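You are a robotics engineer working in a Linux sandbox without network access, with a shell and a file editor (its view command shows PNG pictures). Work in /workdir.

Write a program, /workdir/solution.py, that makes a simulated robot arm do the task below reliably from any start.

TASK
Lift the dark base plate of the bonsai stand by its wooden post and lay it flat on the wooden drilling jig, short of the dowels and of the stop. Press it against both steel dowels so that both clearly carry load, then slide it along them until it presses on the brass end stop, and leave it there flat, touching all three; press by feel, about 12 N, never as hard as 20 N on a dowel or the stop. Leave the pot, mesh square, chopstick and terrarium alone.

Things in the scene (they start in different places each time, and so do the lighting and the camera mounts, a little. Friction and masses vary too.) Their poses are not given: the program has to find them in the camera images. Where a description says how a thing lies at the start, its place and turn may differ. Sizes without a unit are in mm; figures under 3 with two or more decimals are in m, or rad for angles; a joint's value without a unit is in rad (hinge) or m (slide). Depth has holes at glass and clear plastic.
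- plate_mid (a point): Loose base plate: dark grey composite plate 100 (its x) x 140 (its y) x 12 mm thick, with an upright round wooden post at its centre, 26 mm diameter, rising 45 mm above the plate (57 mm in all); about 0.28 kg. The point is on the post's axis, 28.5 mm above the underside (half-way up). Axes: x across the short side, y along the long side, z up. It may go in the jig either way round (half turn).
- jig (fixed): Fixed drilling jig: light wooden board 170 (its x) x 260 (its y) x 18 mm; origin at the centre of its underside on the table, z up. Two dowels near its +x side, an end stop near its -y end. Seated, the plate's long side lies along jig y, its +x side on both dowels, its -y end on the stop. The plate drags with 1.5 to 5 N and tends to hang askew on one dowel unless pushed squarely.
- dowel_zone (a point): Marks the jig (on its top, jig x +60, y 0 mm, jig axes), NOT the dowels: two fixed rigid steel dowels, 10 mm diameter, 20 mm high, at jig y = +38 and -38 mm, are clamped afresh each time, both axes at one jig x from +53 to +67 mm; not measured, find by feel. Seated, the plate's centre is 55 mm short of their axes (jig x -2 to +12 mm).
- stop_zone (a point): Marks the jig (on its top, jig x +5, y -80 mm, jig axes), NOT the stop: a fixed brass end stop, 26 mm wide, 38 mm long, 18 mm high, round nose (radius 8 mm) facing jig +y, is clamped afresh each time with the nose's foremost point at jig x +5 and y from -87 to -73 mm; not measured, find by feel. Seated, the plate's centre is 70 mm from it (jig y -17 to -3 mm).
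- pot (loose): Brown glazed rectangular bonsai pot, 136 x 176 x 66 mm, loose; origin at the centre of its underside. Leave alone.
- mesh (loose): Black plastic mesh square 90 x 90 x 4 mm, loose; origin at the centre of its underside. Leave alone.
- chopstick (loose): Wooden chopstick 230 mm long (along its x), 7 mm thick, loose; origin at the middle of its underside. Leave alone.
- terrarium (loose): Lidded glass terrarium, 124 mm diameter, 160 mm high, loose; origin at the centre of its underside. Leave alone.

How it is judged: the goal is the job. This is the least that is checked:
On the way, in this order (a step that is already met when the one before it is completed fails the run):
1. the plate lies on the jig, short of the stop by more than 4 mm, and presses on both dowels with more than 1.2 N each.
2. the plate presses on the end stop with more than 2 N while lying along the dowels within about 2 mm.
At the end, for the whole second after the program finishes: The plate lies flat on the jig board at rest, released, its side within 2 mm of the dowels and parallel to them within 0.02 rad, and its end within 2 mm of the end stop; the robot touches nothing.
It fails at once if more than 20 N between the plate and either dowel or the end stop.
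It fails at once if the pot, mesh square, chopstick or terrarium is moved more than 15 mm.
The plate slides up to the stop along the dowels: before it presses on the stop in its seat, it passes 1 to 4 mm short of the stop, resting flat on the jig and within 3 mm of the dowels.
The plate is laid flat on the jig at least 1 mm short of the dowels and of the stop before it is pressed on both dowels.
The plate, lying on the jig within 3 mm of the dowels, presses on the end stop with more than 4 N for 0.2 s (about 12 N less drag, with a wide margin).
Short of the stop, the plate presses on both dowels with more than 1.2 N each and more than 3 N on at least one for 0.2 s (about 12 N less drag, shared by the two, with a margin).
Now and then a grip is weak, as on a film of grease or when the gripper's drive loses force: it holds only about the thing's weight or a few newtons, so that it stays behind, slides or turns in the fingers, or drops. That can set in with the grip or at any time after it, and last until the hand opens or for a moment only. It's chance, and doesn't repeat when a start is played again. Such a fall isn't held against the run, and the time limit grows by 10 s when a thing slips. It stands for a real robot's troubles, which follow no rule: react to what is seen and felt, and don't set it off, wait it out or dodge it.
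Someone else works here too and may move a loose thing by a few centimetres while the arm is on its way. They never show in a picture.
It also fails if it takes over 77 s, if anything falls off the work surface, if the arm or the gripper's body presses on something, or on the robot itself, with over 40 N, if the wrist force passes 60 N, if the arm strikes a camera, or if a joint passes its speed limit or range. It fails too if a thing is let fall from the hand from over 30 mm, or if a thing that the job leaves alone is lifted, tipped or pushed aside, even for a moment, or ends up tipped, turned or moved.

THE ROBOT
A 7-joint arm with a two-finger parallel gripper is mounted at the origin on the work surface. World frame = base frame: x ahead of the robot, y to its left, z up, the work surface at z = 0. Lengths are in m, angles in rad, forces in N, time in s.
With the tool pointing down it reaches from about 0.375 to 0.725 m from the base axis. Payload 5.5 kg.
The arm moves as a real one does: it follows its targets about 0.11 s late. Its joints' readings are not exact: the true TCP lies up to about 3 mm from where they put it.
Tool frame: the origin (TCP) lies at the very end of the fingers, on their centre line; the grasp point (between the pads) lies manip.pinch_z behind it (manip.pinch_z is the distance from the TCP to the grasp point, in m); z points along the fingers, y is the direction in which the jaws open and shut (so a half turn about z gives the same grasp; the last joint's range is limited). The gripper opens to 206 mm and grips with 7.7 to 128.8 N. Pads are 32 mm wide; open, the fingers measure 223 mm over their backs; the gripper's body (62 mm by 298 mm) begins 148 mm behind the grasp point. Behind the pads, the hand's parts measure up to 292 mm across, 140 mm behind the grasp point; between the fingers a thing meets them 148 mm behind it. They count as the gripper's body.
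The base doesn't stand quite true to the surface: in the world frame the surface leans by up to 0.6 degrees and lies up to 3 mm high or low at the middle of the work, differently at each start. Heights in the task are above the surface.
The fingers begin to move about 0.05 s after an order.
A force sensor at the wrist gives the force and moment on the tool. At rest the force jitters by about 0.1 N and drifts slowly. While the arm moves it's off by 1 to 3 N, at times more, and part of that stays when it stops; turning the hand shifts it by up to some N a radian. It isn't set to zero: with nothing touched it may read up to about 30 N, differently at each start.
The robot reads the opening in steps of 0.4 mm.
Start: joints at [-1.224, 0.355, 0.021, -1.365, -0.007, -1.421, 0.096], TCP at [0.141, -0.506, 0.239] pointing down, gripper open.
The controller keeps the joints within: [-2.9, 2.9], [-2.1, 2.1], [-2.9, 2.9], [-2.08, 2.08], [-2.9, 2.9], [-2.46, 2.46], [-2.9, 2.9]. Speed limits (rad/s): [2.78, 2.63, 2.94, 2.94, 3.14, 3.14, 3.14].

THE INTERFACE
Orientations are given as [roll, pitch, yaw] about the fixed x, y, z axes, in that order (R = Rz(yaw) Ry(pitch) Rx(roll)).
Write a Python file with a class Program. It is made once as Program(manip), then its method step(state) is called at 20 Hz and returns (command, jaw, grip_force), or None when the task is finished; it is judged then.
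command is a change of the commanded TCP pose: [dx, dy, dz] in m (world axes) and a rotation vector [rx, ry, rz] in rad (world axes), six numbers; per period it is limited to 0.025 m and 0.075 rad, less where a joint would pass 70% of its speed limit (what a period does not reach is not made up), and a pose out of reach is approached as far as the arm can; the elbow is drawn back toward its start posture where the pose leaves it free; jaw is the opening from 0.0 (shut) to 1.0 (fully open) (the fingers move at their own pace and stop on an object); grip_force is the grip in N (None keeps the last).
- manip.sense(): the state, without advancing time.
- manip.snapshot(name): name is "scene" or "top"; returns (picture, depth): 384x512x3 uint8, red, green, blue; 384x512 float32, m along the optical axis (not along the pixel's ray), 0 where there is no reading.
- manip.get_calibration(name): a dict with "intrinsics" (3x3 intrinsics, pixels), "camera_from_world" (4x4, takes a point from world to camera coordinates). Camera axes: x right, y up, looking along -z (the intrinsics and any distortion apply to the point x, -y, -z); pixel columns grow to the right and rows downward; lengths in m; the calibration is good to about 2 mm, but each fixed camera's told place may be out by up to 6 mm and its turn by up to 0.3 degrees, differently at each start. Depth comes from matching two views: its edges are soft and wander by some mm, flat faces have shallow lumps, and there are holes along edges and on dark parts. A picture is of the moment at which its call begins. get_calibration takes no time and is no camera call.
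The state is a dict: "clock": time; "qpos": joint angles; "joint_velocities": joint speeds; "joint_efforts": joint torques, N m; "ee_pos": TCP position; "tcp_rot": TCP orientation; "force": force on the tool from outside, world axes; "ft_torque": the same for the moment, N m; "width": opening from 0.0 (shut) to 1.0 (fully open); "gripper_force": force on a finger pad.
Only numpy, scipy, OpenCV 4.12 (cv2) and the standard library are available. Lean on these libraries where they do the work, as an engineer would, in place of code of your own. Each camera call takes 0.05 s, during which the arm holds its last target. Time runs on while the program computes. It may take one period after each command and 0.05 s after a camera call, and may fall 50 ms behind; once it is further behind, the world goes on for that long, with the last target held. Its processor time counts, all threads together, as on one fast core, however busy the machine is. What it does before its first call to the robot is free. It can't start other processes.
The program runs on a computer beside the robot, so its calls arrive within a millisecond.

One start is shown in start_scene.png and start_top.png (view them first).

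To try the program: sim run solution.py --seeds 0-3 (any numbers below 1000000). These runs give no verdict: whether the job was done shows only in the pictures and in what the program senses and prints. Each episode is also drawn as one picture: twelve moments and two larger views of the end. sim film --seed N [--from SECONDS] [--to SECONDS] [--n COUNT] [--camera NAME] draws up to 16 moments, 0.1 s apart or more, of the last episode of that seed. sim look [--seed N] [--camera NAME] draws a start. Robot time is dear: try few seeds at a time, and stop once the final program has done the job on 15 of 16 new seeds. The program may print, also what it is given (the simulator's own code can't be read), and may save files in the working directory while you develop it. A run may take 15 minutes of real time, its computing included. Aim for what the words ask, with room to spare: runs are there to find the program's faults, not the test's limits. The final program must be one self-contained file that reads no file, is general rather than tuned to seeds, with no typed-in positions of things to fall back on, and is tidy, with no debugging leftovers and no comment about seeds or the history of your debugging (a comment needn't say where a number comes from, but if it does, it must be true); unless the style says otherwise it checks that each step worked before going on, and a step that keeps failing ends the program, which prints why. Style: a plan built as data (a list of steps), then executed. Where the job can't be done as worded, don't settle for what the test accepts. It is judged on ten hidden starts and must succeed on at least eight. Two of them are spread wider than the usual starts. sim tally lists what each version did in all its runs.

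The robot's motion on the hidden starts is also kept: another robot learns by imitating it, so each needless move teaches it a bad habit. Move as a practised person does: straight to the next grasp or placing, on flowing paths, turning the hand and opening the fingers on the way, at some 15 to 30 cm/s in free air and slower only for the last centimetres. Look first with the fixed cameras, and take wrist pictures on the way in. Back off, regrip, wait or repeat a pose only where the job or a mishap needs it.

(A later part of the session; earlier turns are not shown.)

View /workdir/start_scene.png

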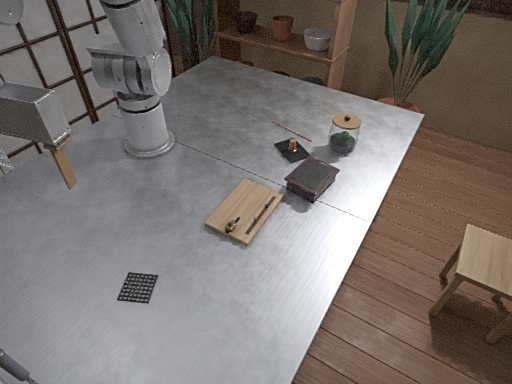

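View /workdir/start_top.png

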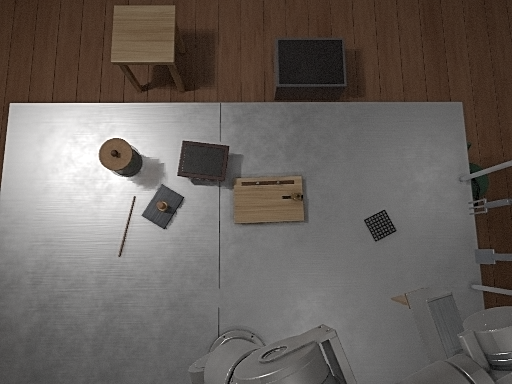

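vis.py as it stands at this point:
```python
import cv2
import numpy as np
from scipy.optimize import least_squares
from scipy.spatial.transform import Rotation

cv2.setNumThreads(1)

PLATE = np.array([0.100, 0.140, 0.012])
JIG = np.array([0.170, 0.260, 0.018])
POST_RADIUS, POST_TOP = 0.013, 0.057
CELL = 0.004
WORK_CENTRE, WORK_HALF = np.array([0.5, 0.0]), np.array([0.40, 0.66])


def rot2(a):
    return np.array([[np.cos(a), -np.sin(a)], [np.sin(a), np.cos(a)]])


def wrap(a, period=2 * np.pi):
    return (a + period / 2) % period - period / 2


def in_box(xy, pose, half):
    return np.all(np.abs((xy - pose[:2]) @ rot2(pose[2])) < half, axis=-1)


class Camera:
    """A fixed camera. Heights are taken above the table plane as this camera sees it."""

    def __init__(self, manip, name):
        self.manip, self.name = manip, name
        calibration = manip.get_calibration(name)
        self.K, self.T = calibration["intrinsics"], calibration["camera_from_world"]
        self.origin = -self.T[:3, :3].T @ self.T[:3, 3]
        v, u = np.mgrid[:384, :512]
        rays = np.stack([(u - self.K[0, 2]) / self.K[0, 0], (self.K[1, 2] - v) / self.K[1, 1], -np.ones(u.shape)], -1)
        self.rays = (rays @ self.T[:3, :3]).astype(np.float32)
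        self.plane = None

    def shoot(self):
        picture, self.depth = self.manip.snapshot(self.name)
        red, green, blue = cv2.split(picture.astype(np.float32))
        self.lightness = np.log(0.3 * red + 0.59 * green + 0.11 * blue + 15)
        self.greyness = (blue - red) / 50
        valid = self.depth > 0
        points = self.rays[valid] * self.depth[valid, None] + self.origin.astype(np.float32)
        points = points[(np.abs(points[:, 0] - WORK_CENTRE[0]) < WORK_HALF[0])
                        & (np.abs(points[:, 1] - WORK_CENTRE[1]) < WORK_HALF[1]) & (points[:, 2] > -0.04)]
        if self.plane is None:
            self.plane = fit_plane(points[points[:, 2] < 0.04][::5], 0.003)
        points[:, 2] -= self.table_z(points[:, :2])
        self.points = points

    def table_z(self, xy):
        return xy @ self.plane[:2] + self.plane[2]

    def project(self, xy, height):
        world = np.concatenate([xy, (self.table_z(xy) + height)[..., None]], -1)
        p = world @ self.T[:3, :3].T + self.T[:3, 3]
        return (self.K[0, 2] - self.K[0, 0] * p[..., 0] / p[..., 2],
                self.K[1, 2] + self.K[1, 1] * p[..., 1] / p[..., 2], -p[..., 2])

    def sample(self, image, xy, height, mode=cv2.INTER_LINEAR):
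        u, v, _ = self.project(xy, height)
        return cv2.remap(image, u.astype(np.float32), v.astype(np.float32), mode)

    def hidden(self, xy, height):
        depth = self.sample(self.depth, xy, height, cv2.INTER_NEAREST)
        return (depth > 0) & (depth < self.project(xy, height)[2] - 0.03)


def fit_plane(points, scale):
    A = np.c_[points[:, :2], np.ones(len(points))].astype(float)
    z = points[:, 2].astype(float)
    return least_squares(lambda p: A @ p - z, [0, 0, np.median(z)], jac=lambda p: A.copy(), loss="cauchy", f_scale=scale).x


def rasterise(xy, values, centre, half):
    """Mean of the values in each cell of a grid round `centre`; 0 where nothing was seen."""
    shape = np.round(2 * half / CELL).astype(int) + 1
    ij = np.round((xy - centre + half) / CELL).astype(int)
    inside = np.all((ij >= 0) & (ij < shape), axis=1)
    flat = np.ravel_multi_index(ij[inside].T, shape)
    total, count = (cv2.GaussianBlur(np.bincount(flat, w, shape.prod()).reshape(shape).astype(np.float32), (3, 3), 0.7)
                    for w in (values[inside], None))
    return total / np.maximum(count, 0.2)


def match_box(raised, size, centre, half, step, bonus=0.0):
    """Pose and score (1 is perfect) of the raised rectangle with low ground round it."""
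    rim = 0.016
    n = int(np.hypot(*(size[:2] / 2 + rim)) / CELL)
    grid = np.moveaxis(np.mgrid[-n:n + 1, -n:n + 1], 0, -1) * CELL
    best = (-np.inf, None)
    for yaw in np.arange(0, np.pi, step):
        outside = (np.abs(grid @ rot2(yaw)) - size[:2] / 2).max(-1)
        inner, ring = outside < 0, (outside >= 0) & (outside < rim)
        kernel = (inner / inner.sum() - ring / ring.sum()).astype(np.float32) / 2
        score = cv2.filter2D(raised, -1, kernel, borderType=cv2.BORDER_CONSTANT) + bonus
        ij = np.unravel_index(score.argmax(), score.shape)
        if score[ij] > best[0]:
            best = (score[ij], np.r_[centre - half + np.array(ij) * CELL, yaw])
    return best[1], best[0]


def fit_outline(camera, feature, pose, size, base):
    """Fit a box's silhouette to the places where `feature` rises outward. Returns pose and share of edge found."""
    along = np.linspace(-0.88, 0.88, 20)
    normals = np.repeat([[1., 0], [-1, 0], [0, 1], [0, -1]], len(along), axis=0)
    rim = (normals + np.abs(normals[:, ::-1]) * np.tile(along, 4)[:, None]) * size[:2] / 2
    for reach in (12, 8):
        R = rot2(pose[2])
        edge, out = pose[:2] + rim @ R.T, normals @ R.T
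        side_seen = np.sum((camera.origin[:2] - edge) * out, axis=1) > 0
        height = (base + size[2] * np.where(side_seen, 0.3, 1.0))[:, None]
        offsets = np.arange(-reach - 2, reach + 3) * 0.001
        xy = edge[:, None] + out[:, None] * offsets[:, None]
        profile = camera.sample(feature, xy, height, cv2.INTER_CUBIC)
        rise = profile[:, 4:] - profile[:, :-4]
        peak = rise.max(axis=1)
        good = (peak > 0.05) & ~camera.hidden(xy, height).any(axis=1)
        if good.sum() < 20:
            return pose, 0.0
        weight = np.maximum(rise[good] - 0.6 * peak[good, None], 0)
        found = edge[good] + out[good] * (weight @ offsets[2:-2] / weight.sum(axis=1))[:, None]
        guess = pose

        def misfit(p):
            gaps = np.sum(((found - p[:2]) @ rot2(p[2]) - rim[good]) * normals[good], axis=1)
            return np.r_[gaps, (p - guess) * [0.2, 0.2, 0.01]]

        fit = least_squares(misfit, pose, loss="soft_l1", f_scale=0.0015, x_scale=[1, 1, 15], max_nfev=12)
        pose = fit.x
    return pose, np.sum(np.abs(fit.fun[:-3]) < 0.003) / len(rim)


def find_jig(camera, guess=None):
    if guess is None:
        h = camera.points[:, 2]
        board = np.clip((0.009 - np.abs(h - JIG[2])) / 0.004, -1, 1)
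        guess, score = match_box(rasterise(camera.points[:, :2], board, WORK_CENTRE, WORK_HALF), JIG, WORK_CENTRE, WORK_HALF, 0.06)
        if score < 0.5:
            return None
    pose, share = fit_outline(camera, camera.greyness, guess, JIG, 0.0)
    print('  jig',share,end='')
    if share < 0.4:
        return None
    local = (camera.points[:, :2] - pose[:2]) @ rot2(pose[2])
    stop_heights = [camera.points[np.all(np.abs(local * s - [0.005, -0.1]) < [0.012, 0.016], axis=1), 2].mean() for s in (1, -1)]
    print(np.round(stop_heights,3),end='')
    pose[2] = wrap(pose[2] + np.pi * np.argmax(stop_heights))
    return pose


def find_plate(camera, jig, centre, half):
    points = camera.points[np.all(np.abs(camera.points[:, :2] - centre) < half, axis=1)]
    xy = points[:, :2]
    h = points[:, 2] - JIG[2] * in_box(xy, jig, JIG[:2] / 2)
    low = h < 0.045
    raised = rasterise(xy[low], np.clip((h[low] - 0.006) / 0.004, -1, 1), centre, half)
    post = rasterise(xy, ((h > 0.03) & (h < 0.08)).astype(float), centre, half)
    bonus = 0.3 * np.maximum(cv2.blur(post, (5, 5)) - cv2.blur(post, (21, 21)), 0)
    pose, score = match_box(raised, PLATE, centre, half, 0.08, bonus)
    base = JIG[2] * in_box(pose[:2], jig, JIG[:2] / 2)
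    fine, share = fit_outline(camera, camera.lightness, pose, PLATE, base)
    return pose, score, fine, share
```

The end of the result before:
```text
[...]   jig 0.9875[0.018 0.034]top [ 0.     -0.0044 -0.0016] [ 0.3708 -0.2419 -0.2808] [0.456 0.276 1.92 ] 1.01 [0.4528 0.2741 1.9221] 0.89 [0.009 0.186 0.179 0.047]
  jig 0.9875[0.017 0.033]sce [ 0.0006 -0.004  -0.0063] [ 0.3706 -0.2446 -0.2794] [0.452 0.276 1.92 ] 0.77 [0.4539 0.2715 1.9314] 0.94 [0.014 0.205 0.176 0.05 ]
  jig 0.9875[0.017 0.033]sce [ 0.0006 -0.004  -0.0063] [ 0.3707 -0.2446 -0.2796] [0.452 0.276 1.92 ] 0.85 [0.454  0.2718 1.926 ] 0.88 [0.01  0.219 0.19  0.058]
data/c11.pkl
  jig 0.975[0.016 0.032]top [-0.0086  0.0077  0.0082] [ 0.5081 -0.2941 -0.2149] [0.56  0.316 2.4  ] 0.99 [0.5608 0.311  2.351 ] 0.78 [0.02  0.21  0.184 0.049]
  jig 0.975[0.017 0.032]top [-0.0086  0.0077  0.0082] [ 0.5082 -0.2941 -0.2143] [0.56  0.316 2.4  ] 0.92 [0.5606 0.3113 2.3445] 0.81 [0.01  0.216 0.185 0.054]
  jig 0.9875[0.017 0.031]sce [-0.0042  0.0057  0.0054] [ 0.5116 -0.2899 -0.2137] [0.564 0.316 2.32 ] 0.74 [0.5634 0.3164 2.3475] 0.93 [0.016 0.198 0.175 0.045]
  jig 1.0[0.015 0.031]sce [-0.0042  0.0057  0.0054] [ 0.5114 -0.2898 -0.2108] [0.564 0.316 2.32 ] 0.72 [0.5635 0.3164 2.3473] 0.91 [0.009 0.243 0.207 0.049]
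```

```bash
cd /workdir; mkdir -p logs; python3 - <<'E'
s=open('vis.py').read().replace("    print('  jig',share,end='')\n","").replace("    print(np.round(stop_heights,3),end='')\n","")
s+='''
import pickle, os
def down(yaw): return Rotation.from_euler('xyz',[np.pi,0,yaw])
class Program:
    def __init__(s,m):
        s.m=m; s.g=s.run(); s.log=[]; s.jaw=1.0; s.grip=60; s.tag=''; s.pics=[]
    def step(s,st):
        s.st=st
        if not s.log: s.p=st['ee_pos'].copy(); s.R=Rotation.from_euler('xyz',st['tcp_rot'])
        p0,R0=s.p.copy(),s.R
        try: next(s.g)
        except StopIteration:
            pickle.dump(dict(log=s.log,pics=s.pics,jig=s.jig,cal={n:s.m.get_calibration(n) for n in('top','scene')}),open('/workdir/logs/e%02d.pkl'%len(os.listdir('/workdir/logs')),'wb'));return None
        s.log.append(dict(st,cmd=s.p.copy(),cR=s.R.as_rotvec(),tag=s.tag))
        return np.r_[s.p-p0,(s.R*R0.inv()).as_rotvec()],s.jaw,s.grip
    def pic(s):
        s.pics.append((s.tag,s.st,{n:s.m.snapshot(n) for n in('top','scene')}))
    def mv(s,p,yaw,T,tag):
        s.tag=tag;p0=s.p.copy();R0=s.R;rv=(down(yaw)*R0.inv()).as_rotvec();n=int(T*20)
        for i in range(1,n+1):
            u=i/n;u=u*u*(3-2*u);s.p=p0+(p-p0)*u;s.R=Rotation.from_rotvec(rv*u)*R0;yield
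    def wait(s,T,tag):
        s.tag=tag
        for i in range(int(T*20)): yield
    def guard(s,d,v,F,L,tag):
        s.tag=tag;f0=s.st['force']
        for i in range(int(L/v*20)):
            if -(s.st['force']-f0)@d>F: break
            s.p=s.p+d*v/20;yield
    def run(s):
        J=[];P=[];Z=[]
        for n in('top','scene'):
            c=Camera(s.m,n);c.shoot();j=find_jig(c);J.append(j);P.append(find_plate(c,j,WORK_CENTRE,WORK_HALF)[2]);Z.append(c.plane)
        j=s.jig=np.mean(J,0);p=np.r_[np.mean(P,0)[:2],P[0][2]];pl=np.mean(Z,0);tz=lambda xy:xy@pl[:2]+pl[2]
        print(j,p,pl)
        yield
        yaw=wrap(p[2]+np.pi/2+.3,np.pi)-.3; s.jaw=.35
        yield from s.mv(np.array([.45,-.15,.2]),-.8,2,'a')
        yield from s.mv(np.r_[p[:2]+[0,-.15],.13],yaw,2,'a');s.pic()
        yield from s.mv(np.r_[p[:2],.09],yaw,1,'a');s.pic()
        yield from s.mv(np.r_[p[:2],tz(p[:2])+.027],yaw,1,'desc');yield from s.wait(.4,'w');s.pic()
        s.jaw=0;yield from s.wait(1.2,'close')
        yield from s.mv(s.p+[0,0,.06],yaw,1,'lift');yield from s.wait(.5,'w')
        yaw+=wrap(j[2]-p[2],np.pi);R=rot2(j[2]);t=j[:2]+R@[-.016,.012];ex=np.r_[R[:,0],0];ey=np.r_[R[:,1],0]
        yield from s.mv(np.r_[t,s.p[2]],yaw,2.5,'carry');s.pic()
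        yield from s.mv(np.r_[t,tz(t)+.018+.027+.008],yaw,1,'lower');yield from s.wait(.6,'w')
        yield from s.guard(np.array([0,0,-1.]),.005,5,.02,'land');yield from s.wait(.8,'w');s.pic()
        f=s.st['force'][2]
        yield from s.guard(np.array([0,0,1.]),.001,3,.002,'unload');yield from s.wait(.4,'w')
        yield from s.guard(ex,.005,8,.04,'x');yield from s.wait(.8,'w')
        for d in(.01,-.02,.01):
            yaw+=d;yield from s.mv(s.p,yaw,.8,'yaw')
        yield from s.guard(-ey,.005,9,.04,'y');yield from s.wait(.8,'w')
        s.jaw=.35;yield from s.wait(.8,'open')
        yield from s.mv(s.p+[0,0,.08],yaw,1,'up');s.pic()
'''
open('exp.py','w').write(s)
E
sim run exp.py --seeds 2; cat > pl.py <<'E'
import pickle,sys,numpy as np
from scipy.spatial.transform import Rotation as Ro
np.set_printoptions(precision=2,suppress=True,linewidth=220,formatter={'float':lambda x:'%7.2f'%x})
d=pickle.load(open(sys.argv[1],'rb'));j=d['jig'];R=Ro.from_euler('z',j[2]).as_matrix();o=np.r_[j[:2],0]
t0,t1,k=float(sys.argv[2]),float(sys.argv[3]),int(sys.argv[4])
for l in d['log'][::k]:
    if t0<=l['clock']<=t1:
        print('%5.2f %-7s'%(l['clock'],l['tag'][:7]),(l['ee_pos']-o)@R*1e3,(l['cmd']-l['ee_pos'])@R*1e3,l['force']@R,l['ft_torque']@R*10,(Ro.from_rotvec(l['cR'])*Ro.from_euler('xyz',l['tcp_rot']).inv()).as_rotvec()@R*1e3,'%.1f %.1f'%(l['width']*206,l['gripper_force']))
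E
python3 pl.py logs/e00.pkl 0 13.5 3
```

```bash
cd /workdir; python3 pl.py logs/e00.pkl 13.5 40 2; ls pics
```

```text
seed 2: stopped at 18.13 s: the force at the wrist passed 60 N (18.13 s, 0.68 s of it while the program computed)
  peaks (forces smoothed over 0.04 s; joint_speed as a share of its limit): {'wrist_N': 60.0, 'joint_speed': 0.36}; upsets: ['plate was moved 19 mm at 4.7 s']
  printed:
    [ 0.5950048  -0.16701584 -0.24596068] [0.53270672 0.31319102 3.0263496 ] [ 0.00325522  0.01001395 -0.00028764]
seed 2 drawn, picture: /workdir/pics/film_13_2.png
1 run
Traceback (most recent call last):
  File "/workdir/pl.py", line 4, in <module>
    d=pickle.load(open(sys.argv[1],'rb'));j=d['jig'];R=Ro.from_euler('z',j[2]).as_matrix();o=np.r_[j[:2],0]
                  ~~~~^^^^^^^^^^^^^^^^^^
FileNotFoundError: [Errno 2] No such file or directory: 'logs/e00.pkl'
```

```text
film_13_2.png
Traceback (most recent call last):
  File "/workdir/pl.py", line 4, in <module>
    d=pickle.load(open(sys.argv[1],'rb'));j=d['jig'];R=Ro.from_euler('z',j[2]).as_matrix();o=np.r_[j[:2],0]
                  ~~~~^^^^^^^^^^^^^^^^^^
FileNotFoundError: [Errno 2] No such file or directory: 'logs/e00.pkl'
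```

View /workdir/pics/film_13_2.png

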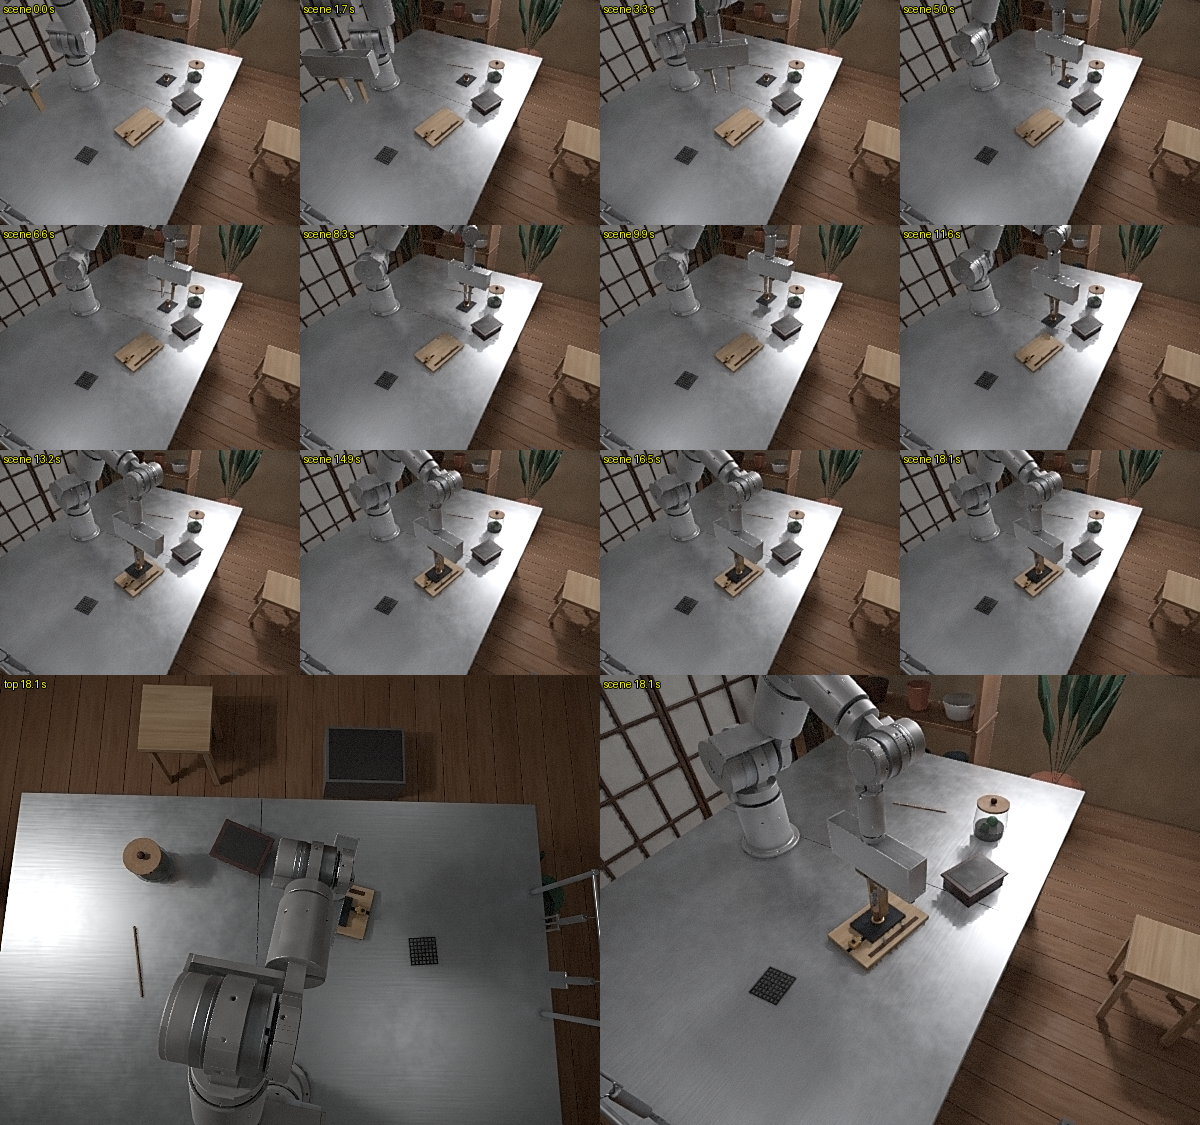

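```bash
cd /workdir; python3 - <<'E'
s=open('exp.py').read()
a=s.index("            pickle.dump(dict(log");b=s.index("        s.log.append")
s=s[:a]+"            return None\n"+s[b:]
s=s.replace("        return np.r_[s.p-p0","        pickle.dump(('log',dict(s.log[-1],jig=s.jig)),s.f);s.f.flush()\n        if np.linalg.norm(st['force']-s.log[0]['force'])>30: return None\n        return np.r_[s.p-p0")
s=s.replace("s.pics=[]","s.f=open('/workdir/logs/e.pkl','wb');pickle.dump(('cal',{n:m.get_calibration(n) for n in('top','scene')}),s.f)")
s=s.replace("s.pics.append((s.tag,s.st,{n:s.m.snapshot(n) for n in('top','scene')}))","pickle.dump(('pic',(s.tag,s.st,{n:s.m.snapshot(n) for n in('top','scene')})),s.f)")
open('exp.py','w').write(s)
s=open('pl.py').read()
s=s.replace("d=pickle.load(open(sys.argv[1],'rb'));","""def load(fn):
    f=open(fn,'rb');d={}
    while 1:
        try: k,v=pickle.load(f)
        except Exception: return d
        d.setdefault(k,[]).append(v)
d=load(sys.argv[1]);d['jig']=d['log'][-1]['jig'];""")
open('pl.py','w').write(s)
E
sim run exp.py --seeds 0;python3 pl.py logs/e.pkl 0 13.5 3
```

```bash
cd /workdir; python3 pl.py logs/e.pkl 13.5 40 2
```

```text
seed 0: ran (23.39 s, 0.64 s of it while the program computed)
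  peaks (forces smoothed over 0.04 s; joint_speed as a share of its limit): {'wrist_N': 27.52, 'joint_speed': 0.33}
  printed:
    [ 0.54379607 -0.24542418 -0.29440029] [0.65148161 0.25449232 1.97065041] [-0.00253305  0.00826463  0.01255658]
seed 0 drawn, picture: /workdir/pics/film_14_0.png
1 run
 0.00         [-309.70 -365.36  238.10] [   0.00    0.00    0.00] [   2.61   14.05  -21.25] [   4.22    1.07    1.21] [   0.00   -0.00    0.00] 205.9 0.0
 0.89 a       [-309.70 -365.36  238.10] [   3.08    6.89   -0.61] [   2.65   13.98  -21.21] [   4.20    1.23    1.26] [  -0.01   -0.02    7.96] 200.6 0.0
 1.04 a       [-307.93 -360.12  237.67] [   9.91   20.86   -1.88] [   1.54   12.58  -20.82] [   2.37    2.15    1.17] [  -0.48   -0.61   26.61] 165.7 0.0
 1.19 a       [-300.09 -339.84  235.56] [  15.21   29.93   -2.38] [   1.67   12.95  -21.46] [   3.01    2.00    1.13] [  -0.47   -1.31   39.09] 127.5 0.0
 1.34 a       [-286.64 -308.98  233.19] [  18.47   36.39   -3.31] [   1.13   13.32  -22.23] [   3.03    1.83    1.23] [  -1.05   -1.11   47.00] 88.8 0.0
 1.49 a       [-269.20 -270.90  229.93] [  20.33   41.43   -3.88] [   1.59   13.81  -21.15] [   3.19    1.67    1.20] [  -2.17    0.15   53.62] 72.7 0.0
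 1.64 a       [-250.10 -227.42  226.07] [  22.16   44.69   -4.17] [   1.51   13.65  -20.02] [   3.39    1.69    1.19] [  -2.64   -0.06   57.69] 72.0 0.0
 1.79 a       [-229.41 -180.59  222.01] [  23.04   46.05   -4.38] [  -0.12   13.65  -21.84] [   3.41    1.73    1.16] [  -2.58   -0.28   58.81] 72.0 0.0
 1.94 a       [-208.02 -132.42  217.83] [  22.90   45.35   -4.42] [   1.32   13.83  -21.64] [   3.51    1.69    1.17] [  -2.37   -0.46   57.08] 72.0 0.0
 2.09 a       [-186.92  -85.04  213.71] [  21.75   42.54   -4.25] [   0.03   13.78  -21.58] [   3.60    1.77    1.13] [  -2.11   -0.63   52.68] 72.0 0.0
 2.24 a       [-166.66  -40.72  211.68] [  19.18   37.71   -5.73] [   0.74   13.20  -20.31] [   3.56    1.03    1.04] [  -0.63    3.25   45.78] 72.0 0.0
 2.39 a       [-151.93   -1.13  207.69] [  18.88   30.38   -4.60] [  -1.04   13.21  -22.02] [   3.83    2.15    1.17] [  -0.18    0.56   36.27] 72.0 0.0
 2.54 a       [-137.92   30.90  204.38] [  15.08   21.18   -3.31] [  -1.56   13.31  -21.47] [   3.85    1.64    1.05] [  -0.26   -0.66   24.67] 72.0 0.0
 2.69 a       [-126.90   53.45  202.51] [   9.10    9.86   -2.44] [  -1.38   13.75  -21.62] [   4.10    1.96    1.02] [  -0.17    0.09   10.76] 72.0 0.0
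 2.84 a       [-119.02   65.55  201.12] [   2.44    0.74   -1.63] [  -0.61   13.96  -21.37] [   4.22    1.27    0.97] [  -0.76    1.09    4.05] 72.0 0.0
 2.99 a       [-116.69   67.61  199.95] [   4.35    9.47   -2.96] [  -1.64   11.51  -21.35] [   1.75    2.30    0.92] [  -0.19    0.74   39.80] 72.0 0.0
 3.14 a       [-112.75   75.26  197.51] [   7.68   20.25   -4.79] [  -1.98   11.30  -21.11] [   1.61    2.46    0.84] [   1.11    0.92   74.76] 72.0 0.0
 3.29 a       [-105.17   92.44  193.17] [   9.76   27.62   -6.14] [  -2.27   10.66  -21.44] [   1.05    2.58    0.82] [   2.05    1.12  100.42] 72.0 0.0
 3.44 a       [ -94.95  120.05  187.16] [  11.02   29.14   -6.88] [  -2.99   11.21  -20.52] [   1.94    2.36    0.78] [   0.74    0.85  112.28] 72.0 0.0
 3.59 a       [ -83.54  150.01  180.30] [  12.29   31.38   -7.49] [  -3.80   10.69  -21.36] [   1.43    2.29    0.71] [   0.45    0.64  122.83] 72.0 0.0
 3.74 a       [ -70.98  182.13  172.81] [  13.01   32.98   -7.81] [  -4.31    9.05  -21.37] [   0.89    2.48    0.62] [   0.48    0.60  129.04] 72.0 0.0
 3.89 a       [ -56.45  216.73  164.94] [  11.77   32.10   -7.76] [  -4.25    8.85  -21.96] [   0.64    2.33    0.55] [  -1.34    3.27  128.90] 72.0 0.0
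 4.04 a       [ -41.34  251.89  157.07] [   9.34   29.13   -7.35] [  -4.55    7.80  -20.87] [   0.47    1.83    0.57] [  -4.45    7.08  122.90] 72.0 0.0
 4.19 a       [ -29.01  284.39  149.49] [   8.49   25.76   -6.52] [  -3.99    6.33  -21.30] [   0.24    1.80    0.48] [  -4.94    6.40  111.11] 72.0 0.0
 4.34 a       [ -17.72  313.90  142.60] [   6.87   20.80   -5.32] [  -4.99    5.65  -22.07] [  -0.16    1.42    0.47] [  -5.62    6.04   93.42] 72.0 0.0
 4.49 a       [  -8.21  338.83  136.76] [   4.61   14.30   -3.75] [  -4.52    5.94  -21.82] [  -0.21    0.96    0.36] [  -6.29    5.75   69.88] 72.0 0.0
 4.64 a       [  -1.16  357.55  132.32] [   1.82    6.36   -1.81] [  -3.69    5.46  -21.84] [   0.11    0.68    0.39] [  -6.75    5.35   40.39] 72.0 0.0
 4.79 a       [   1.14  368.30  130.06] [   0.06   -1.16   -0.35] [  -4.88    4.91  -21.91] [   0.17    1.03    0.38] [  -5.85    2.10    5.84] 72.0 0.0
 5.04 a       [   2.31  366.29  130.14] [  -5.32   14.75   -4.30] [  -3.86    1.95  -21.10] [  -2.80    0.10    0.19] [   2.07    3.66   -2.08] 72.0 0.0
 5.19 a       [  -2.34  376.93  127.46] [  -8.40   29.62   -8.73] [  -3.91    1.24  -20.81] [  -2.66    0.23    0.22] [   3.88    1.58    3.20] 72.0 0.0
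 5.34 a       [ -11.95  404.58  119.60] [  -8.30   33.30   -9.60] [  -4.30    3.56  -20.88] [  -1.16    0.53    0.34] [   3.90   -1.49    0.08] 72.0 0.0
 5.49 a       [ -23.67  438.03  110.16] [  -6.07   31.19   -8.89] [  -4.58    3.35  -20.74] [  -0.87    0.66    0.20] [   1.89   -4.74   -2.17] 72.0 0.0
 5.64 a       [ -34.54  471.14  101.11] [  -2.94   23.59   -6.95] [  -5.46    4.21  -21.44] [  -0.32    0.98    0.08] [  -0.93   -6.71   -3.29] 72.0 0.0
 5.79 a       [ -41.02  498.04   93.86] [  -0.67   10.57   -3.57] [  -4.65    4.73  -21.33] [   0.46    1.28    0.23] [  -3.17   -3.64   -4.76] 72.0 0.0
 6.04 desc    [ -41.66  511.01   89.94] [  -0.35   -1.36   -1.34] [  -3.81    3.42  -20.74] [  -1.48    0.20    0.23] [  -1.96    2.15   -1.97] 72.0 0.0
 6.19 desc    [ -39.69  506.73   89.93] [  -2.32    2.93   -7.74] [  -3.94    3.48  -20.70] [  -1.18    0.31    0.24] [   2.65    3.93    2.57] 72.0 0.0
 6.34 desc    [ -38.34  507.06   85.46] [  -3.66    2.59  -13.06] [  -4.10    4.09  -20.26] [  -0.65    0.30    0.19] [  -0.23    5.01    4.98] 72.0 0.0
 6.49 desc    [ -40.39  508.43   73.56] [  -1.61    1.23  -12.29] [  -5.14    3.98  -21.65] [  -0.77    1.09    0.30] [  -0.28    2.37    2.05] 72.0 0.0
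 6.64 desc    [ -42.26  508.57   60.83] [   0.25    1.08  -10.03] [  -4.62    3.99  -21.36] [  -0.84    1.06    0.40] [   0.99   -0.21    0.10] 72.0 0.0
 6.79 desc    [ -42.05  508.90   50.62] [   0.04    0.75   -7.57] [  -4.72    3.82  -21.61] [  -0.81    0.95    0.31] [   0.36    0.22    0.05] 72.0 0.0
 6.94 desc    [ -42.04  508.96   43.07] [   0.03    0.70   -3.06] [  -4.68    4.04  -21.49] [  -0.81    0.88    0.28] [   0.13    0.19    0.08] 72.0 0.0
 7.09 w       [ -42.36  508.77   39.93] [   0.36    0.88    0.08] [  -4.82    4.21  -21.46] [  -0.72    0.76    0.27] [   0.48   -0.30   -0.10] 72.0 0.0
 7.24 w       [ -43.41  508.05   39.42] [   1.40    1.61    0.59] [  -4.39    4.39  -21.48] [  -0.74    0.66    0.19] [   1.72   -1.53   -0.68] 72.0 0.0
 7.39 close   [ -43.19  508.21   39.63] [   1.19    1.44    0.38] [  -4.62    4.04  -21.13] [  -0.91    0.78    0.25] [   1.34   -1.14   -0.57] 72.0 0.0
 7.64 close   [ -42.10  509.33   40.31] [   0.09    0.33   -0.30] [  -4.37    4.29  -21.49] [  -0.92    0.87    0.19] [  -0.66    0.37   -0.34] 56.3 0.0
 7.79 close   [ -41.98  509.21   40.31] [  -0.03    0.44   -0.30] [  -4.19    4.44  -23.24] [  -0.22    0.84    0.24] [  -0.65    0.47    0.06] 24.9 60.0
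 7.94 close   [ -41.79  509.18   40.28] [  -0.22    0.47   -0.27] [  -4.52    4.04  -22.29] [  -1.22    1.48    0.43] [  -0.52    0.79    0.10] 24.9 60.0
 8.09 close   [ -41.81  509.37   40.31] [  -0.20    0.28   -0.30] [  -4.43    4.29  -23.14] [  -0.88    0.95    0.21] [  -0.76    0.83   -0.01] 24.9 60.0
 8.24 close   [ -41.78  509.43   40.32] [  -0.23    0.22   -0.31] [  -4.49    4.22  -23.53] [  -0.79    0.97    0.22] [  -0.90    0.89    0.02] 24.9 60.0
 8.39 close   [ -41.69  509.46   40.36] [  -0.31    0.19   -0.35] [  -4.54    4.05  -23.47] [  -0.71    0.83    0.28] [  -1.00    1.04    0.04] 24.9 60.0
 8.54 close   [ -41.63  509.52   40.39] [  -0.38    0.14   -0.38] [  -4.40    4.22  -23.57] [  -0.78    0.83    0.19] [  -1.12    1.18    0.04] 24.9 60.0
 8.69 lift    [ -41.57  509.56   40.41] [  -0.43    0.10    0.03] [  -4.56    4.16  -23.58] [  -0.79    0.88    0.19] [  -1.22    1.28    0.05] 24.9 60.0
 8.84 lift    [ -41.25  509.96   40.85] [  -0.76   -0.31    5.40] [  -4.86    3.92  -23.88] [  -1.03    1.06    0.24] [  -2.05    1.95    0.00] 24.9 60.0
 8.99 lift    [ -42.20  509.34   43.67] [   0.19    0.31   13.24] [  -4.81    3.49  -24.26] [  -1.07    1.07    0.35] [   0.30   -1.34   -0.07] 24.9 60.0
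 9.14 lift    [ -42.77  508.70   53.70] [   0.76    0.95   16.31] [  -4.39    4.16  -24.27] [  -0.77    0.84    0.21] [   1.97   -3.20    0.09] 24.9 60.0
 9.29 lift    [ -41.21  508.91   70.18] [  -0.79    0.75   12.93] [  -4.01    4.02  -24.07] [  -0.66    0.58    0.20] [  -0.08    1.00    0.88] 24.9 60.0
 9.44 lift    [ -40.30  508.35   84.69] [  -1.71    1.30    9.08] [  -4.90    4.25  -22.78] [  -0.85    0.88    0.26] [  -0.37    3.16    1.96] 24.9 60.0
 9.59 lift    [ -40.09  507.66   95.02] [  -1.91    2.00    4.56] [  -4.19    3.94  -22.83] [  -0.94    0.91    0.22] [   0.45    3.25    2.69] 24.9 60.0
 9.74 w       [ -40.44  508.25  100.37] [  -1.57    1.41   -0.36] [  -4.59    3.89  -23.05] [  -0.90    0.73    0.20] [  -0.15    2.78    1.99] 24.9 60.0
 9.89 w       [ -41.78  509.45  100.71] [  -0.23    0.20   -0.70] [  -4.85    3.63  -23.71] [  -0.93    0.91    0.27] [  -1.07    1.09   -0.03] 24.9 60.0
10.04 w       [ -42.98  510.65  100.62] [   0.98   -0.99   -0.61] [  -4.97    3.88  -23.91] [  -1.09    1.03    0.29] [  -2.10   -0.22   -2.04] 24.9 60.0
10.19 carry   [ -43.28  511.81  101.04] [   1.30   -2.74   -1.03] [  -4.69    4.67  -23.54] [  -0.35    1.09    0.23] [  -3.66   -0.20   -2.07] 24.9 60.0
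10.34 carry   [ -42.14  510.04  101.43] [   0.61   -9.43   -1.42] [  -4.44    4.07  -23.62] [  -0.60    0.59    0.29] [  -2.52    1.00   11.39] 24.9 60.0
10.49 carry   [ -43.85  504.09  100.24] [   3.23  -20.96   -0.23] [  -4.58    5.45  -23.74] [   1.60    0.95    0.29] [  -0.61   -1.39   21.70] 24.9 60.0
10.64 carry   [ -44.13  484.92   99.34] [   4.83  -27.02    0.67] [  -4.09    3.19  -23.88] [  -0.20    0.91    0.24] [   1.54   -2.93   34.70] 24.9 60.0
10.79 carry   [ -42.18  458.94   99.89] [   4.53  -32.72    0.12] [  -5.10    2.64  -23.45] [  -0.01    0.34    0.23] [   1.50   -2.38   46.94] 24.9 60.0
10.94 carry   [ -40.40  427.16  100.04] [   4.68  -37.77   -0.03] [  -3.70    3.11  -23.91] [  -0.25    0.43    0.21] [   1.42   -2.47   56.01] 24.9 60.0
11.09 carry   [ -38.53  390.09  100.08] [   4.94  -41.41   -0.07] [  -3.56    1.97  -23.74] [  -0.54    0.23    0.12] [   1.60   -2.86   62.84] 24.9 60.0
11.24 carry   [ -36.33  349.28  100.18] [   5.00  -43.88   -0.17] [  -4.05    2.54  -23.74] [  -0.88   -0.04    0.16] [   1.52   -3.07   67.59] 24.9 60.0
11.39 carry   [ -33.97  305.94  100.28] [   4.96  -45.12   -0.27] [  -3.32    1.19  -23.89] [  -0.99   -0.40    0.08] [   1.34   -3.26   70.22] 24.9 60.0
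11.54 carry   [ -31.52  261.35  100.35] [   4.85  -45.09   -0.34] [  -2.60    0.13  -24.72] [  -1.20   -0.59    0.10] [   1.11   -3.45   70.78] 24.9 60.0
11.69 carry   [ -29.04  216.78  100.42] [   4.62  -43.81   -0.41] [  -2.55   -0.82  -22.76] [  -1.49   -0.80    0.15] [   0.84   -3.57   69.21] 24.9 60.0
11.84 carry   [ -26.60  173.51  100.46] [   4.32  -41.25   -0.45] [  -2.27   -1.17  -23.38] [  -1.75   -1.19    0.15] [   0.55   -3.67   65.57] 24.9 60.0
11.99 carry   [ -24.29  132.82  100.49] [   3.93  -37.38   -0.48] [  -1.50   -0.73  -23.75] [  -1.88   -1.43    0.14] [   0.25   -3.72   59.78] 24.9 60.0
12.14 carry   [ -22.34   95.94  100.49] [   3.64  -32.19   -0.48] [  -0.42   -1.44  -24.04] [  -1.99   -1.85    0.08] [  -0.01   -3.73   51.86] 24.9 60.0
12.29 carry   [ -21.94   64.15  100.62] [   4.56  -25.62   -0.61] [  -1.25   -1.40  -24.27] [  -2.33   -1.10    0.19] [  -0.29   -3.35   42.02] 24.9 60.0
12.44 carry   [ -18.67   39.18  102.43] [   2.20  -18.14   -2.42] [  -1.30   -1.71  -23.00] [  -2.40   -1.61   -0.02] [  -0.95    2.97   29.89] 24.9 60.0
12.59 carry   [ -16.10   22.19  102.80] [   0.07   -9.60   -2.79] [  -0.56   -1.84  -23.68] [  -2.38   -1.69    0.06] [  -1.29    5.95   14.45] 24.9 60.0
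12.84 lower   [ -15.69   11.89  101.43] [  -0.31    0.11   -2.47] [  -0.07   -1.56  -23.47] [  -1.55   -1.91    0.07] [  -0.35    2.36   -0.01] 24.9 60.0
12.99 lower   [ -16.57   11.19   99.67] [   0.57    0.81   -5.55] [   0.12   -1.37  -23.16] [  -0.77   -2.11    0.21] [  -1.36   -0.64    0.97] 24.9 60.0
13.14 lower   [ -15.74    9.14   96.00] [  -0.26    2.86   -9.26] [   0.20   -2.18  -22.87] [  -1.80   -2.02    0.18] [  -0.58   -0.17    4.14] 24.9 60.0
13.29 lower   [ -14.53   10.36   88.09] [  -1.47    1.64   -9.75] [   0.06   -1.51  -23.60] [  -1.17   -2.09    0.15] [  -0.90    1.82    2.25] 24.9 60.0
13.44 lower   [ -16.40   11.54   78.27] [   0.40    0.46   -7.82] [  -1.02   -0.94  -23.63] [  -1.04   -1.37    0.15] [  -1.17   -1.43    0.33] 24.9 60.0
```

```text
13.54 lower   [ -16.38   11.68   72.79] [   0.38    0.32   -6.56] [  -0.46   -0.99  -23.96] [  -1.22   -1.78    0.16] [  -1.09   -1.37    0.01] 24.9 60.0
13.64 lower   [ -16.09   11.67   68.25] [   0.09    0.33   -4.88] [  -0.28   -1.83  -24.19] [  -1.38   -2.03    0.16] [  -1.03   -0.82   -0.02] 24.9 60.0
13.74 lower   [ -16.06   11.67   64.77] [   0.06    0.33   -2.45] [  -0.10   -1.39  -23.87] [  -1.27   -1.96    0.15] [  -1.05   -0.75    0.00] 24.9 60.0
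13.84 w       [ -16.18   11.66   62.81] [   0.18    0.34   -0.50] [  -0.37   -1.54  -23.98] [  -1.20   -1.71    0.07] [  -1.06   -0.94    0.01] 24.9 60.0
13.94 w       [ -16.34   11.65   62.42] [   0.34    0.35   -0.10] [  -0.59   -1.37  -23.55] [  -1.19   -1.71    0.25] [  -1.04   -1.01    0.01] 24.9 60.0
14.04 w       [ -16.68   11.66   62.45] [   0.68    0.34   -0.14] [  -0.51   -1.12  -23.38] [  -1.20   -1.69    0.13] [  -1.02   -1.20   -0.02] 24.9 60.0
14.14 w       [ -17.10   11.66   62.31] [   1.10    0.34    0.00] [  -0.37   -1.19  -23.62] [  -1.09   -1.83    0.17] [  -1.01   -1.69   -0.02] 24.9 60.0
14.24 w       [ -17.60   11.69   61.96] [   1.60    0.31    0.35] [  -0.38   -1.37  -23.33] [  -1.37   -1.78    0.19] [  -1.04   -2.53   -0.05] 24.9 60.0
14.34 w       [ -17.72   11.72   61.78] [   1.72    0.28    0.54] [  -0.61   -1.48  -23.65] [  -1.17   -1.63    0.13] [  -1.09   -2.81   -0.05] 24.9 60.0
14.44 land    [ -16.85   11.68   62.13] [   0.85    0.32   -0.31] [  -0.14   -1.45  -23.73] [  -1.27   -1.98    0.09] [  -1.06   -1.52   -0.01] 24.9 60.0
14.54 land    [ -16.21   11.64   62.34] [   0.21    0.36   -1.02] [  -0.10   -1.64  -23.41] [  -1.23   -2.05    0.14] [  -1.01   -0.61    0.03] 24.9 60.0
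14.64 land    [ -16.09   11.64   61.93] [   0.09    0.36   -1.11] [  -0.17   -1.73  -23.78] [  -1.34   -1.97    0.17] [  -1.01   -0.49    0.05] 24.9 60.0
14.74 land    [ -16.06   11.64   61.33] [   0.06    0.36   -1.02] [  -0.27   -1.53  -23.89] [  -1.21   -1.91    0.16] [  -1.03   -0.43    0.05] 24.9 60.0
14.84 land    [ -16.10   11.65   60.79] [   0.10    0.35   -0.98] [  -0.29   -1.55  -23.76] [  -1.26   -1.88    0.12] [  -1.04   -0.52    0.04] 24.9 60.0
14.94 land    [ -16.10   11.65   60.29] [   0.10    0.35   -0.98] [  -0.19   -1.65  -23.64] [  -1.26   -1.93    0.17] [  -1.04   -0.50    0.03] 24.9 60.0
15.04 land    [ -16.07   11.65   59.81] [   0.07    0.35   -1.00] [  -0.58   -1.53  -23.80] [  -1.24   -1.48    0.08] [  -1.03   -0.44    0.03] 24.9 60.0
15.14 land    [ -15.80   11.64   59.45] [  -0.20    0.36   -1.14] [  -0.58   -1.50  -23.55] [  -1.25   -1.78    0.16] [  -1.03   -0.00    0.05] 24.9 60.0
15.24 land    [ -15.64   11.63   59.03] [  -0.36    0.37   -1.21] [  -0.16   -1.40  -23.46] [  -1.29   -1.82    0.14] [  -1.01    0.26    0.06] 24.9 60.0
15.34 land    [ -15.61   11.63   58.55] [  -0.39    0.37   -1.23] [  -0.39   -1.63  -23.66] [  -1.32   -1.74    0.09] [  -1.01    0.30    0.06] 24.9 60.0
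15.44 land    [ -15.57   11.62   58.06] [  -0.43    0.38   -1.25] [  -0.35   -1.63  -23.50] [  -1.30   -1.71    0.16] [  -1.01    0.36    0.07] 24.9 60.0
15.54 land    [ -15.52   11.62   57.59] [  -0.48    0.38   -1.27] [  -0.36   -1.75  -23.60] [  -1.29   -1.81    0.13] [  -1.01    0.44    0.07] 24.9 60.0
15.64 land    [ -15.45   11.62   57.12] [  -0.55    0.38   -1.31] [   0.10   -1.56  -23.75] [  -1.24   -1.84    0.21] [  -1.01    0.55    0.07] 24.9 60.0
15.74 land    [ -15.38   11.61   56.66] [  -0.62    0.39   -1.34] [   0.15   -1.31  -23.48] [  -1.19   -1.85    0.10] [  -1.00    0.66    0.07] 24.9 60.0
15.84 land    [ -15.29   11.59   56.21] [  -0.71    0.41   -1.39] [  -0.27   -1.47  -22.80] [  -1.28   -1.29    0.21] [  -0.97    0.79    0.05] 24.9 60.0
15.94 land    [ -15.18   11.52   55.81] [  -0.82    0.48   -1.49] [   0.08   -0.92  -19.15] [   0.29   -0.96    0.25] [  -0.87    0.99    0.06] 24.9 60.0
16.04 w       [ -15.14   11.51   55.71] [  -0.86    0.49   -1.40] [  -1.74    0.14   -5.28] [   3.50    4.67    0.16] [  -0.76    1.21    0.02] 24.9 60.1
16.14 w       [ -15.14   11.51   55.71] [  -0.86    0.49   -1.40] [  -1.34    0.45   -4.05] [   3.68    3.60    0.13] [  -0.68    1.45   -0.03] 24.9 60.1
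16.24 w       [ -15.14   11.51   55.70] [  -0.86    0.49   -1.38] [  -0.66    0.36   -2.46] [   3.90    1.27    0.18] [  -0.62    1.62   -0.11] 24.9 60.1
16.34 w       [ -15.14   11.52   55.70] [  -0.86    0.48   -1.38] [  -0.49    0.11   -3.99] [   3.10    1.15    0.15] [  -0.59    1.75   -0.16] 24.9 60.1
16.44 w       [ -15.13   11.51   55.69] [  -0.87    0.49   -1.38] [  -2.12    0.51   -1.35] [   4.46    5.44    0.13] [  -0.60    1.78   -0.11] 24.9 60.1
16.54 w       [ -15.14   11.50   55.69] [  -0.86    0.50   -1.38] [  -2.17    0.57   -1.36] [   4.46    5.79    0.07] [  -0.62    1.81   -0.07] 24.9 60.1
16.64 w       [ -15.13   11.50   55.69] [  -0.87    0.50   -1.38] [  -2.65    0.79   -0.73] [   4.66    7.06    0.13] [  -0.61    1.85   -0.06] 24.9 60.1
16.74 w       [ -15.13   11.51   55.69] [  -0.87    0.49   -1.38] [  -2.91    0.74   -0.41] [   4.86    8.15    0.11] [  -0.62    1.88   -0.05] 24.9 60.1
16.94 unload  [ -15.13   11.51   55.69] [  -0.87    0.49   -1.28] [  -3.64    0.89    0.22] [   5.20    9.80    0.04] [  -0.60    1.92   -0.00] 24.9 60.1
17.04 unload  [ -15.13   11.51   55.69] [  -0.87    0.49   -1.18] [  -3.34    0.43   -1.32] [   4.15    9.05    0.07] [  -0.61    1.93   -0.08] 24.9 60.1
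17.14 unload  [ -15.13   11.51   55.70] [  -0.87    0.49   -1.08] [  -3.45    0.78   -2.45] [   4.43    9.78    0.18] [  -0.67    1.97   -0.02] 24.9 60.1
17.24 w       [ -15.13   11.51   55.70] [  -0.87    0.49   -1.04] [  -3.63    0.63   -3.50] [   4.23   10.50    0.08] [  -0.68    2.01    0.02] 24.9 60.1
17.34 w       [ -15.12   11.51   55.70] [  -0.88    0.49   -1.04] [  -3.77    0.52   -3.88] [   4.12   10.99    0.17] [  -0.68    2.05    0.03] 24.9 60.1
17.44 w       [ -15.12   11.51   55.70] [  -0.88    0.49   -1.04] [  -4.28    0.53   -3.38] [   4.39   12.20    0.02] [  -0.69    2.07    0.04] 24.9 60.1
17.54 w       [ -15.12   11.51   55.70] [  -0.88    0.49   -1.03] [  -4.48    0.60   -2.74] [   4.50   12.95    0.06] [  -0.69    2.09    0.05] 24.9 60.1
17.64 x       [ -15.12   11.51   55.70] [  -0.63    0.49   -1.04] [  -4.77    0.65   -2.59] [   4.70   13.87    0.09] [  -0.69    2.11    0.05] 24.9 60.1
17.74 x       [ -15.04   11.49   55.70] [  -0.21    0.51   -1.03] [  -5.57    0.36   -2.47] [   3.82   15.08    0.08] [  -0.65    2.19    0.10] 24.9 60.1
17.84 x       [ -14.43   11.32   55.69] [  -0.32    0.68   -1.02] [  -5.30   -0.12   -3.05] [   1.81   15.27   -0.05] [  -0.43    2.73    0.14] 24.9 60.1
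17.94 x       [ -13.50   11.16   55.69] [  -0.75    0.84   -1.03] [  -5.07   -0.65   -3.05] [   0.77   15.77   -0.05] [  -0.26    3.56    0.23] 24.9 60.1
18.04 x       [ -12.61   11.05   55.68] [  -1.14    0.95   -1.02] [  -4.91   -0.85   -2.91] [   0.32   16.39   -0.06] [  -0.12    4.35    0.26] 24.9 60.1
18.14 x       [ -11.77   10.97   55.68] [  -1.48    1.03   -1.01] [  -5.16   -1.13   -2.95] [  -0.10   16.69   -0.09] [  -0.02    5.09    0.25] 24.9 60.1
18.24 x       [ -10.92   10.91   55.67] [  -1.83    1.09   -1.00] [  -5.34   -1.58   -3.57] [  -0.42   17.20   -0.05] [   0.07    5.85    0.26] 24.9 60.2
18.34 x       [ -10.07   10.88   55.66] [  -2.18    1.12   -1.00] [  -4.84   -1.69   -3.62] [  -0.79   17.19    0.08] [   0.14    6.59    0.23] 24.9 60.2
18.44 x       [  -9.75   10.86   55.66] [  -2.00    1.14   -1.00] [  -5.08   -1.51   -3.54] [  -0.74   17.13   -0.06] [   0.16    6.22    0.21] 24.9 60.2
18.54 x       [  -9.24   10.83   55.66] [  -2.01    1.17   -1.00] [  -4.96   -1.48   -3.34] [  -0.75   17.14    0.03] [   0.20    6.24    0.22] 24.9 60.2
18.64 x       [  -8.74   10.83   55.66] [  -2.01    1.17   -0.99] [  -5.22   -1.53   -3.62] [  -1.00   17.14    0.06] [   0.21    6.24    0.22] 24.9 60.2
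18.74 x       [  -8.24   10.82   55.66] [  -2.01    1.18   -1.00] [  -5.19   -1.64   -3.78] [  -1.13   17.03   -0.04] [   0.22    6.25    0.22] 24.9 60.2
18.84 x       [  -7.74   10.81   55.65] [  -2.01    1.19   -0.99] [  -5.24   -1.50   -4.10] [  -1.17   17.01   -0.06] [   0.21    6.24    0.21] 24.9 60.2
18.94 x       [  -7.24   10.82   55.65] [  -2.01    1.18   -0.99] [  -4.68   -1.70   -3.91] [  -1.33   16.82    0.01] [   0.19    6.24    0.20] 24.9 60.2
19.04 x       [  -6.74   10.81   55.65] [  -2.01    1.19   -0.99] [  -4.82   -1.74   -4.11] [  -1.29   16.73    0.04] [   0.19    6.25    0.21] 24.9 60.2
19.14 x       [  -6.25   10.81   55.65] [  -2.00    1.19   -0.99] [  -4.92   -1.60   -4.14] [  -1.01   16.70    0.01] [   0.16    6.25    0.22] 24.9 60.2
19.24 x       [  -5.77   10.79   55.65] [  -1.98    1.21   -0.98] [  -5.16   -1.21   -4.08] [  -0.80   16.67    0.01] [   0.15    6.24    0.24] 24.9 60.2
19.34 x       [  -5.28   10.77   55.64] [  -1.97    1.23   -0.98] [  -5.06   -1.34   -4.65] [  -0.74   16.69   -0.01] [   0.13    6.24    0.26] 24.9 60.2
19.44 x       [  -4.80   10.75   55.64] [  -1.95    1.25   -0.98] [  -5.00   -1.27   -4.62] [  -0.59   16.55    0.06] [   0.12    6.23    0.30] 24.9 60.2
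19.54 x       [  -4.32   10.73   55.64] [  -1.93    1.27   -0.98] [  -4.75   -1.29   -4.49] [  -0.54   16.39    0.07] [   0.11    6.23    0.33] 24.9 60.2
19.64 x       [  -3.83   10.71   55.64] [  -1.92    1.29   -0.98] [  -4.88   -0.88   -4.52] [  -0.55   16.34   -0.04] [   0.08    6.23    0.36] 24.9 60.2
19.74 x       [  -3.35   10.70   55.64] [  -1.90    1.30   -0.98] [  -4.91   -1.24   -4.55] [  -0.48   16.31    0.09] [   0.07    6.23    0.38] 24.9 60.2
19.84 x       [  -2.88   10.68   55.64] [  -1.87    1.32   -0.97] [  -4.78   -1.18   -4.97] [  -0.57   16.18    0.01] [   0.04    6.21    0.41] 24.9 60.2
19.94 x       [  -2.40   10.66   55.64] [  -1.85    1.34   -0.98] [  -4.79   -1.23   -5.03] [  -0.67   16.00    0.04] [   0.03    6.22    0.44] 24.9 60.2
20.04 x       [  -1.93   10.64   55.63] [  -1.82    1.36   -0.97] [  -4.84   -1.17   -5.04] [  -0.68   16.04   -0.01] [   0.02    6.20    0.46] 24.9 60.2
20.14 x       [  -1.46   10.62   55.64] [  -1.79    1.38   -0.97] [  -4.69   -1.27   -5.31] [  -0.52   15.83    0.06] [  -0.00    6.20    0.51] 24.9 60.2
20.24 x       [  -0.99   10.60   55.63] [  -1.76    1.40   -0.97] [  -4.71   -1.26   -5.56] [  -0.70   15.65    0.03] [  -0.02    6.18    0.53] 24.9 60.2
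20.34 x       [  -0.52   10.58   55.63] [  -1.73    1.42   -0.97] [  -4.41   -1.45   -5.83] [  -0.70   15.51   -0.00] [  -0.03    6.17    0.55] 24.9 60.1
20.44 x       [  -0.06   10.55   55.63] [  -1.69    1.45   -0.97] [  -4.29   -1.20   -6.06] [  -0.71   15.31    0.03] [  -0.04    6.16    0.59] 24.9 60.1
20.54 x       [   0.41   10.54   55.63] [  -1.66    1.46   -0.96] [  -4.20   -1.35   -6.19] [  -0.62   15.17    0.04] [  -0.07    6.15    0.62] 24.9 60.1
20.64 x       [   0.88   10.51   55.63] [  -1.63    1.49   -0.96] [  -3.99   -1.44   -6.63] [  -0.54   15.03    0.11] [  -0.07    6.15    0.65] 24.9 60.1
20.74 x       [   1.34   10.50   55.63] [  -1.59    1.50   -0.96] [  -4.32   -1.28   -6.86] [  -0.56   15.02    0.11] [  -0.09    6.14    0.68] 24.9 60.1
20.84 x       [   1.80   10.48   55.62] [  -1.55    1.52   -0.96] [  -4.13   -1.38   -6.80] [  -0.66   14.69    0.09] [  -0.11    6.12    0.72] 24.9 60.1
20.94 x       [   2.26   10.46   55.62] [  -1.51    1.54   -0.96] [  -4.30   -1.47   -7.32] [  -0.64   14.55    0.06] [  -0.12    6.11    0.74] 24.9 60.1
21.04 x       [   2.72   10.43   55.62] [  -1.47    1.57   -0.96] [  -4.30   -1.34   -7.36] [  -0.57   14.42    0.04] [  -0.13    6.10    0.78] 24.9 60.1
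21.14 x       [   3.17   10.42   55.61] [  -1.42    1.58   -0.95] [  -4.26   -1.21   -7.56] [  -0.56   14.32    0.07] [  -0.16    6.07    0.80] 24.9 60.1
21.24 x       [   3.62   10.40   55.61] [  -1.37    1.60   -0.95] [  -4.07   -1.31   -7.71] [  -0.63   14.19    0.10] [  -0.18    6.04    1.16] 24.9 60.1
21.34 x       [   4.09   10.38   55.62] [  -1.34    1.62   -0.95] [  -4.13   -1.21   -7.91] [  -0.47   13.98    0.17] [  -0.19    6.04    1.39] 24.9 60.1
21.44 x       [   4.54   10.36   55.61] [  -1.29    1.64   -0.95] [  -4.16   -1.02   -8.20] [  -0.53   13.79    0.11] [  -0.21    6.02    1.60] 24.9 60.1
21.54 x       [   5.00   10.34   55.62] [  -1.25    1.66   -0.95] [  -4.06   -1.12   -8.69] [  -0.43   13.60    0.17] [  -0.21    6.01    1.84] 24.9 60.1
21.64 x       [   5.28   10.33   55.61] [  -1.03    1.67   -0.95] [  -5.26   -0.67   -7.43] [   0.54   17.11    0.10] [  -0.24    5.64    2.04] 24.9 60.1
21.74 x       [   5.31   10.33   55.61] [  -0.56    1.67   -0.94] [  -7.45   -0.25   -5.35] [   2.07   22.92    0.31] [  -0.29    4.83    2.24] 24.9 60.1
21.84 x       [   5.34   10.30   55.60] [  -0.09    1.70   -0.93] [  -9.12    0.29   -3.47] [   2.89   27.52    0.51] [  -0.29    4.03    2.42] 24.9 60.1
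21.94 x       [   5.38   10.29   55.60] [   0.37    1.71   -0.94] [ -11.13    0.42   -1.63] [   3.29   32.52    0.76] [  -0.32    3.24    2.60] 24.9 60.1
22.04 w       [   5.40   10.27   55.59] [   0.60    1.73   -0.92] [ -13.08    0.37    0.16] [   3.30   37.53    1.00] [  -0.35    2.42    2.79] 24.9 60.1
```

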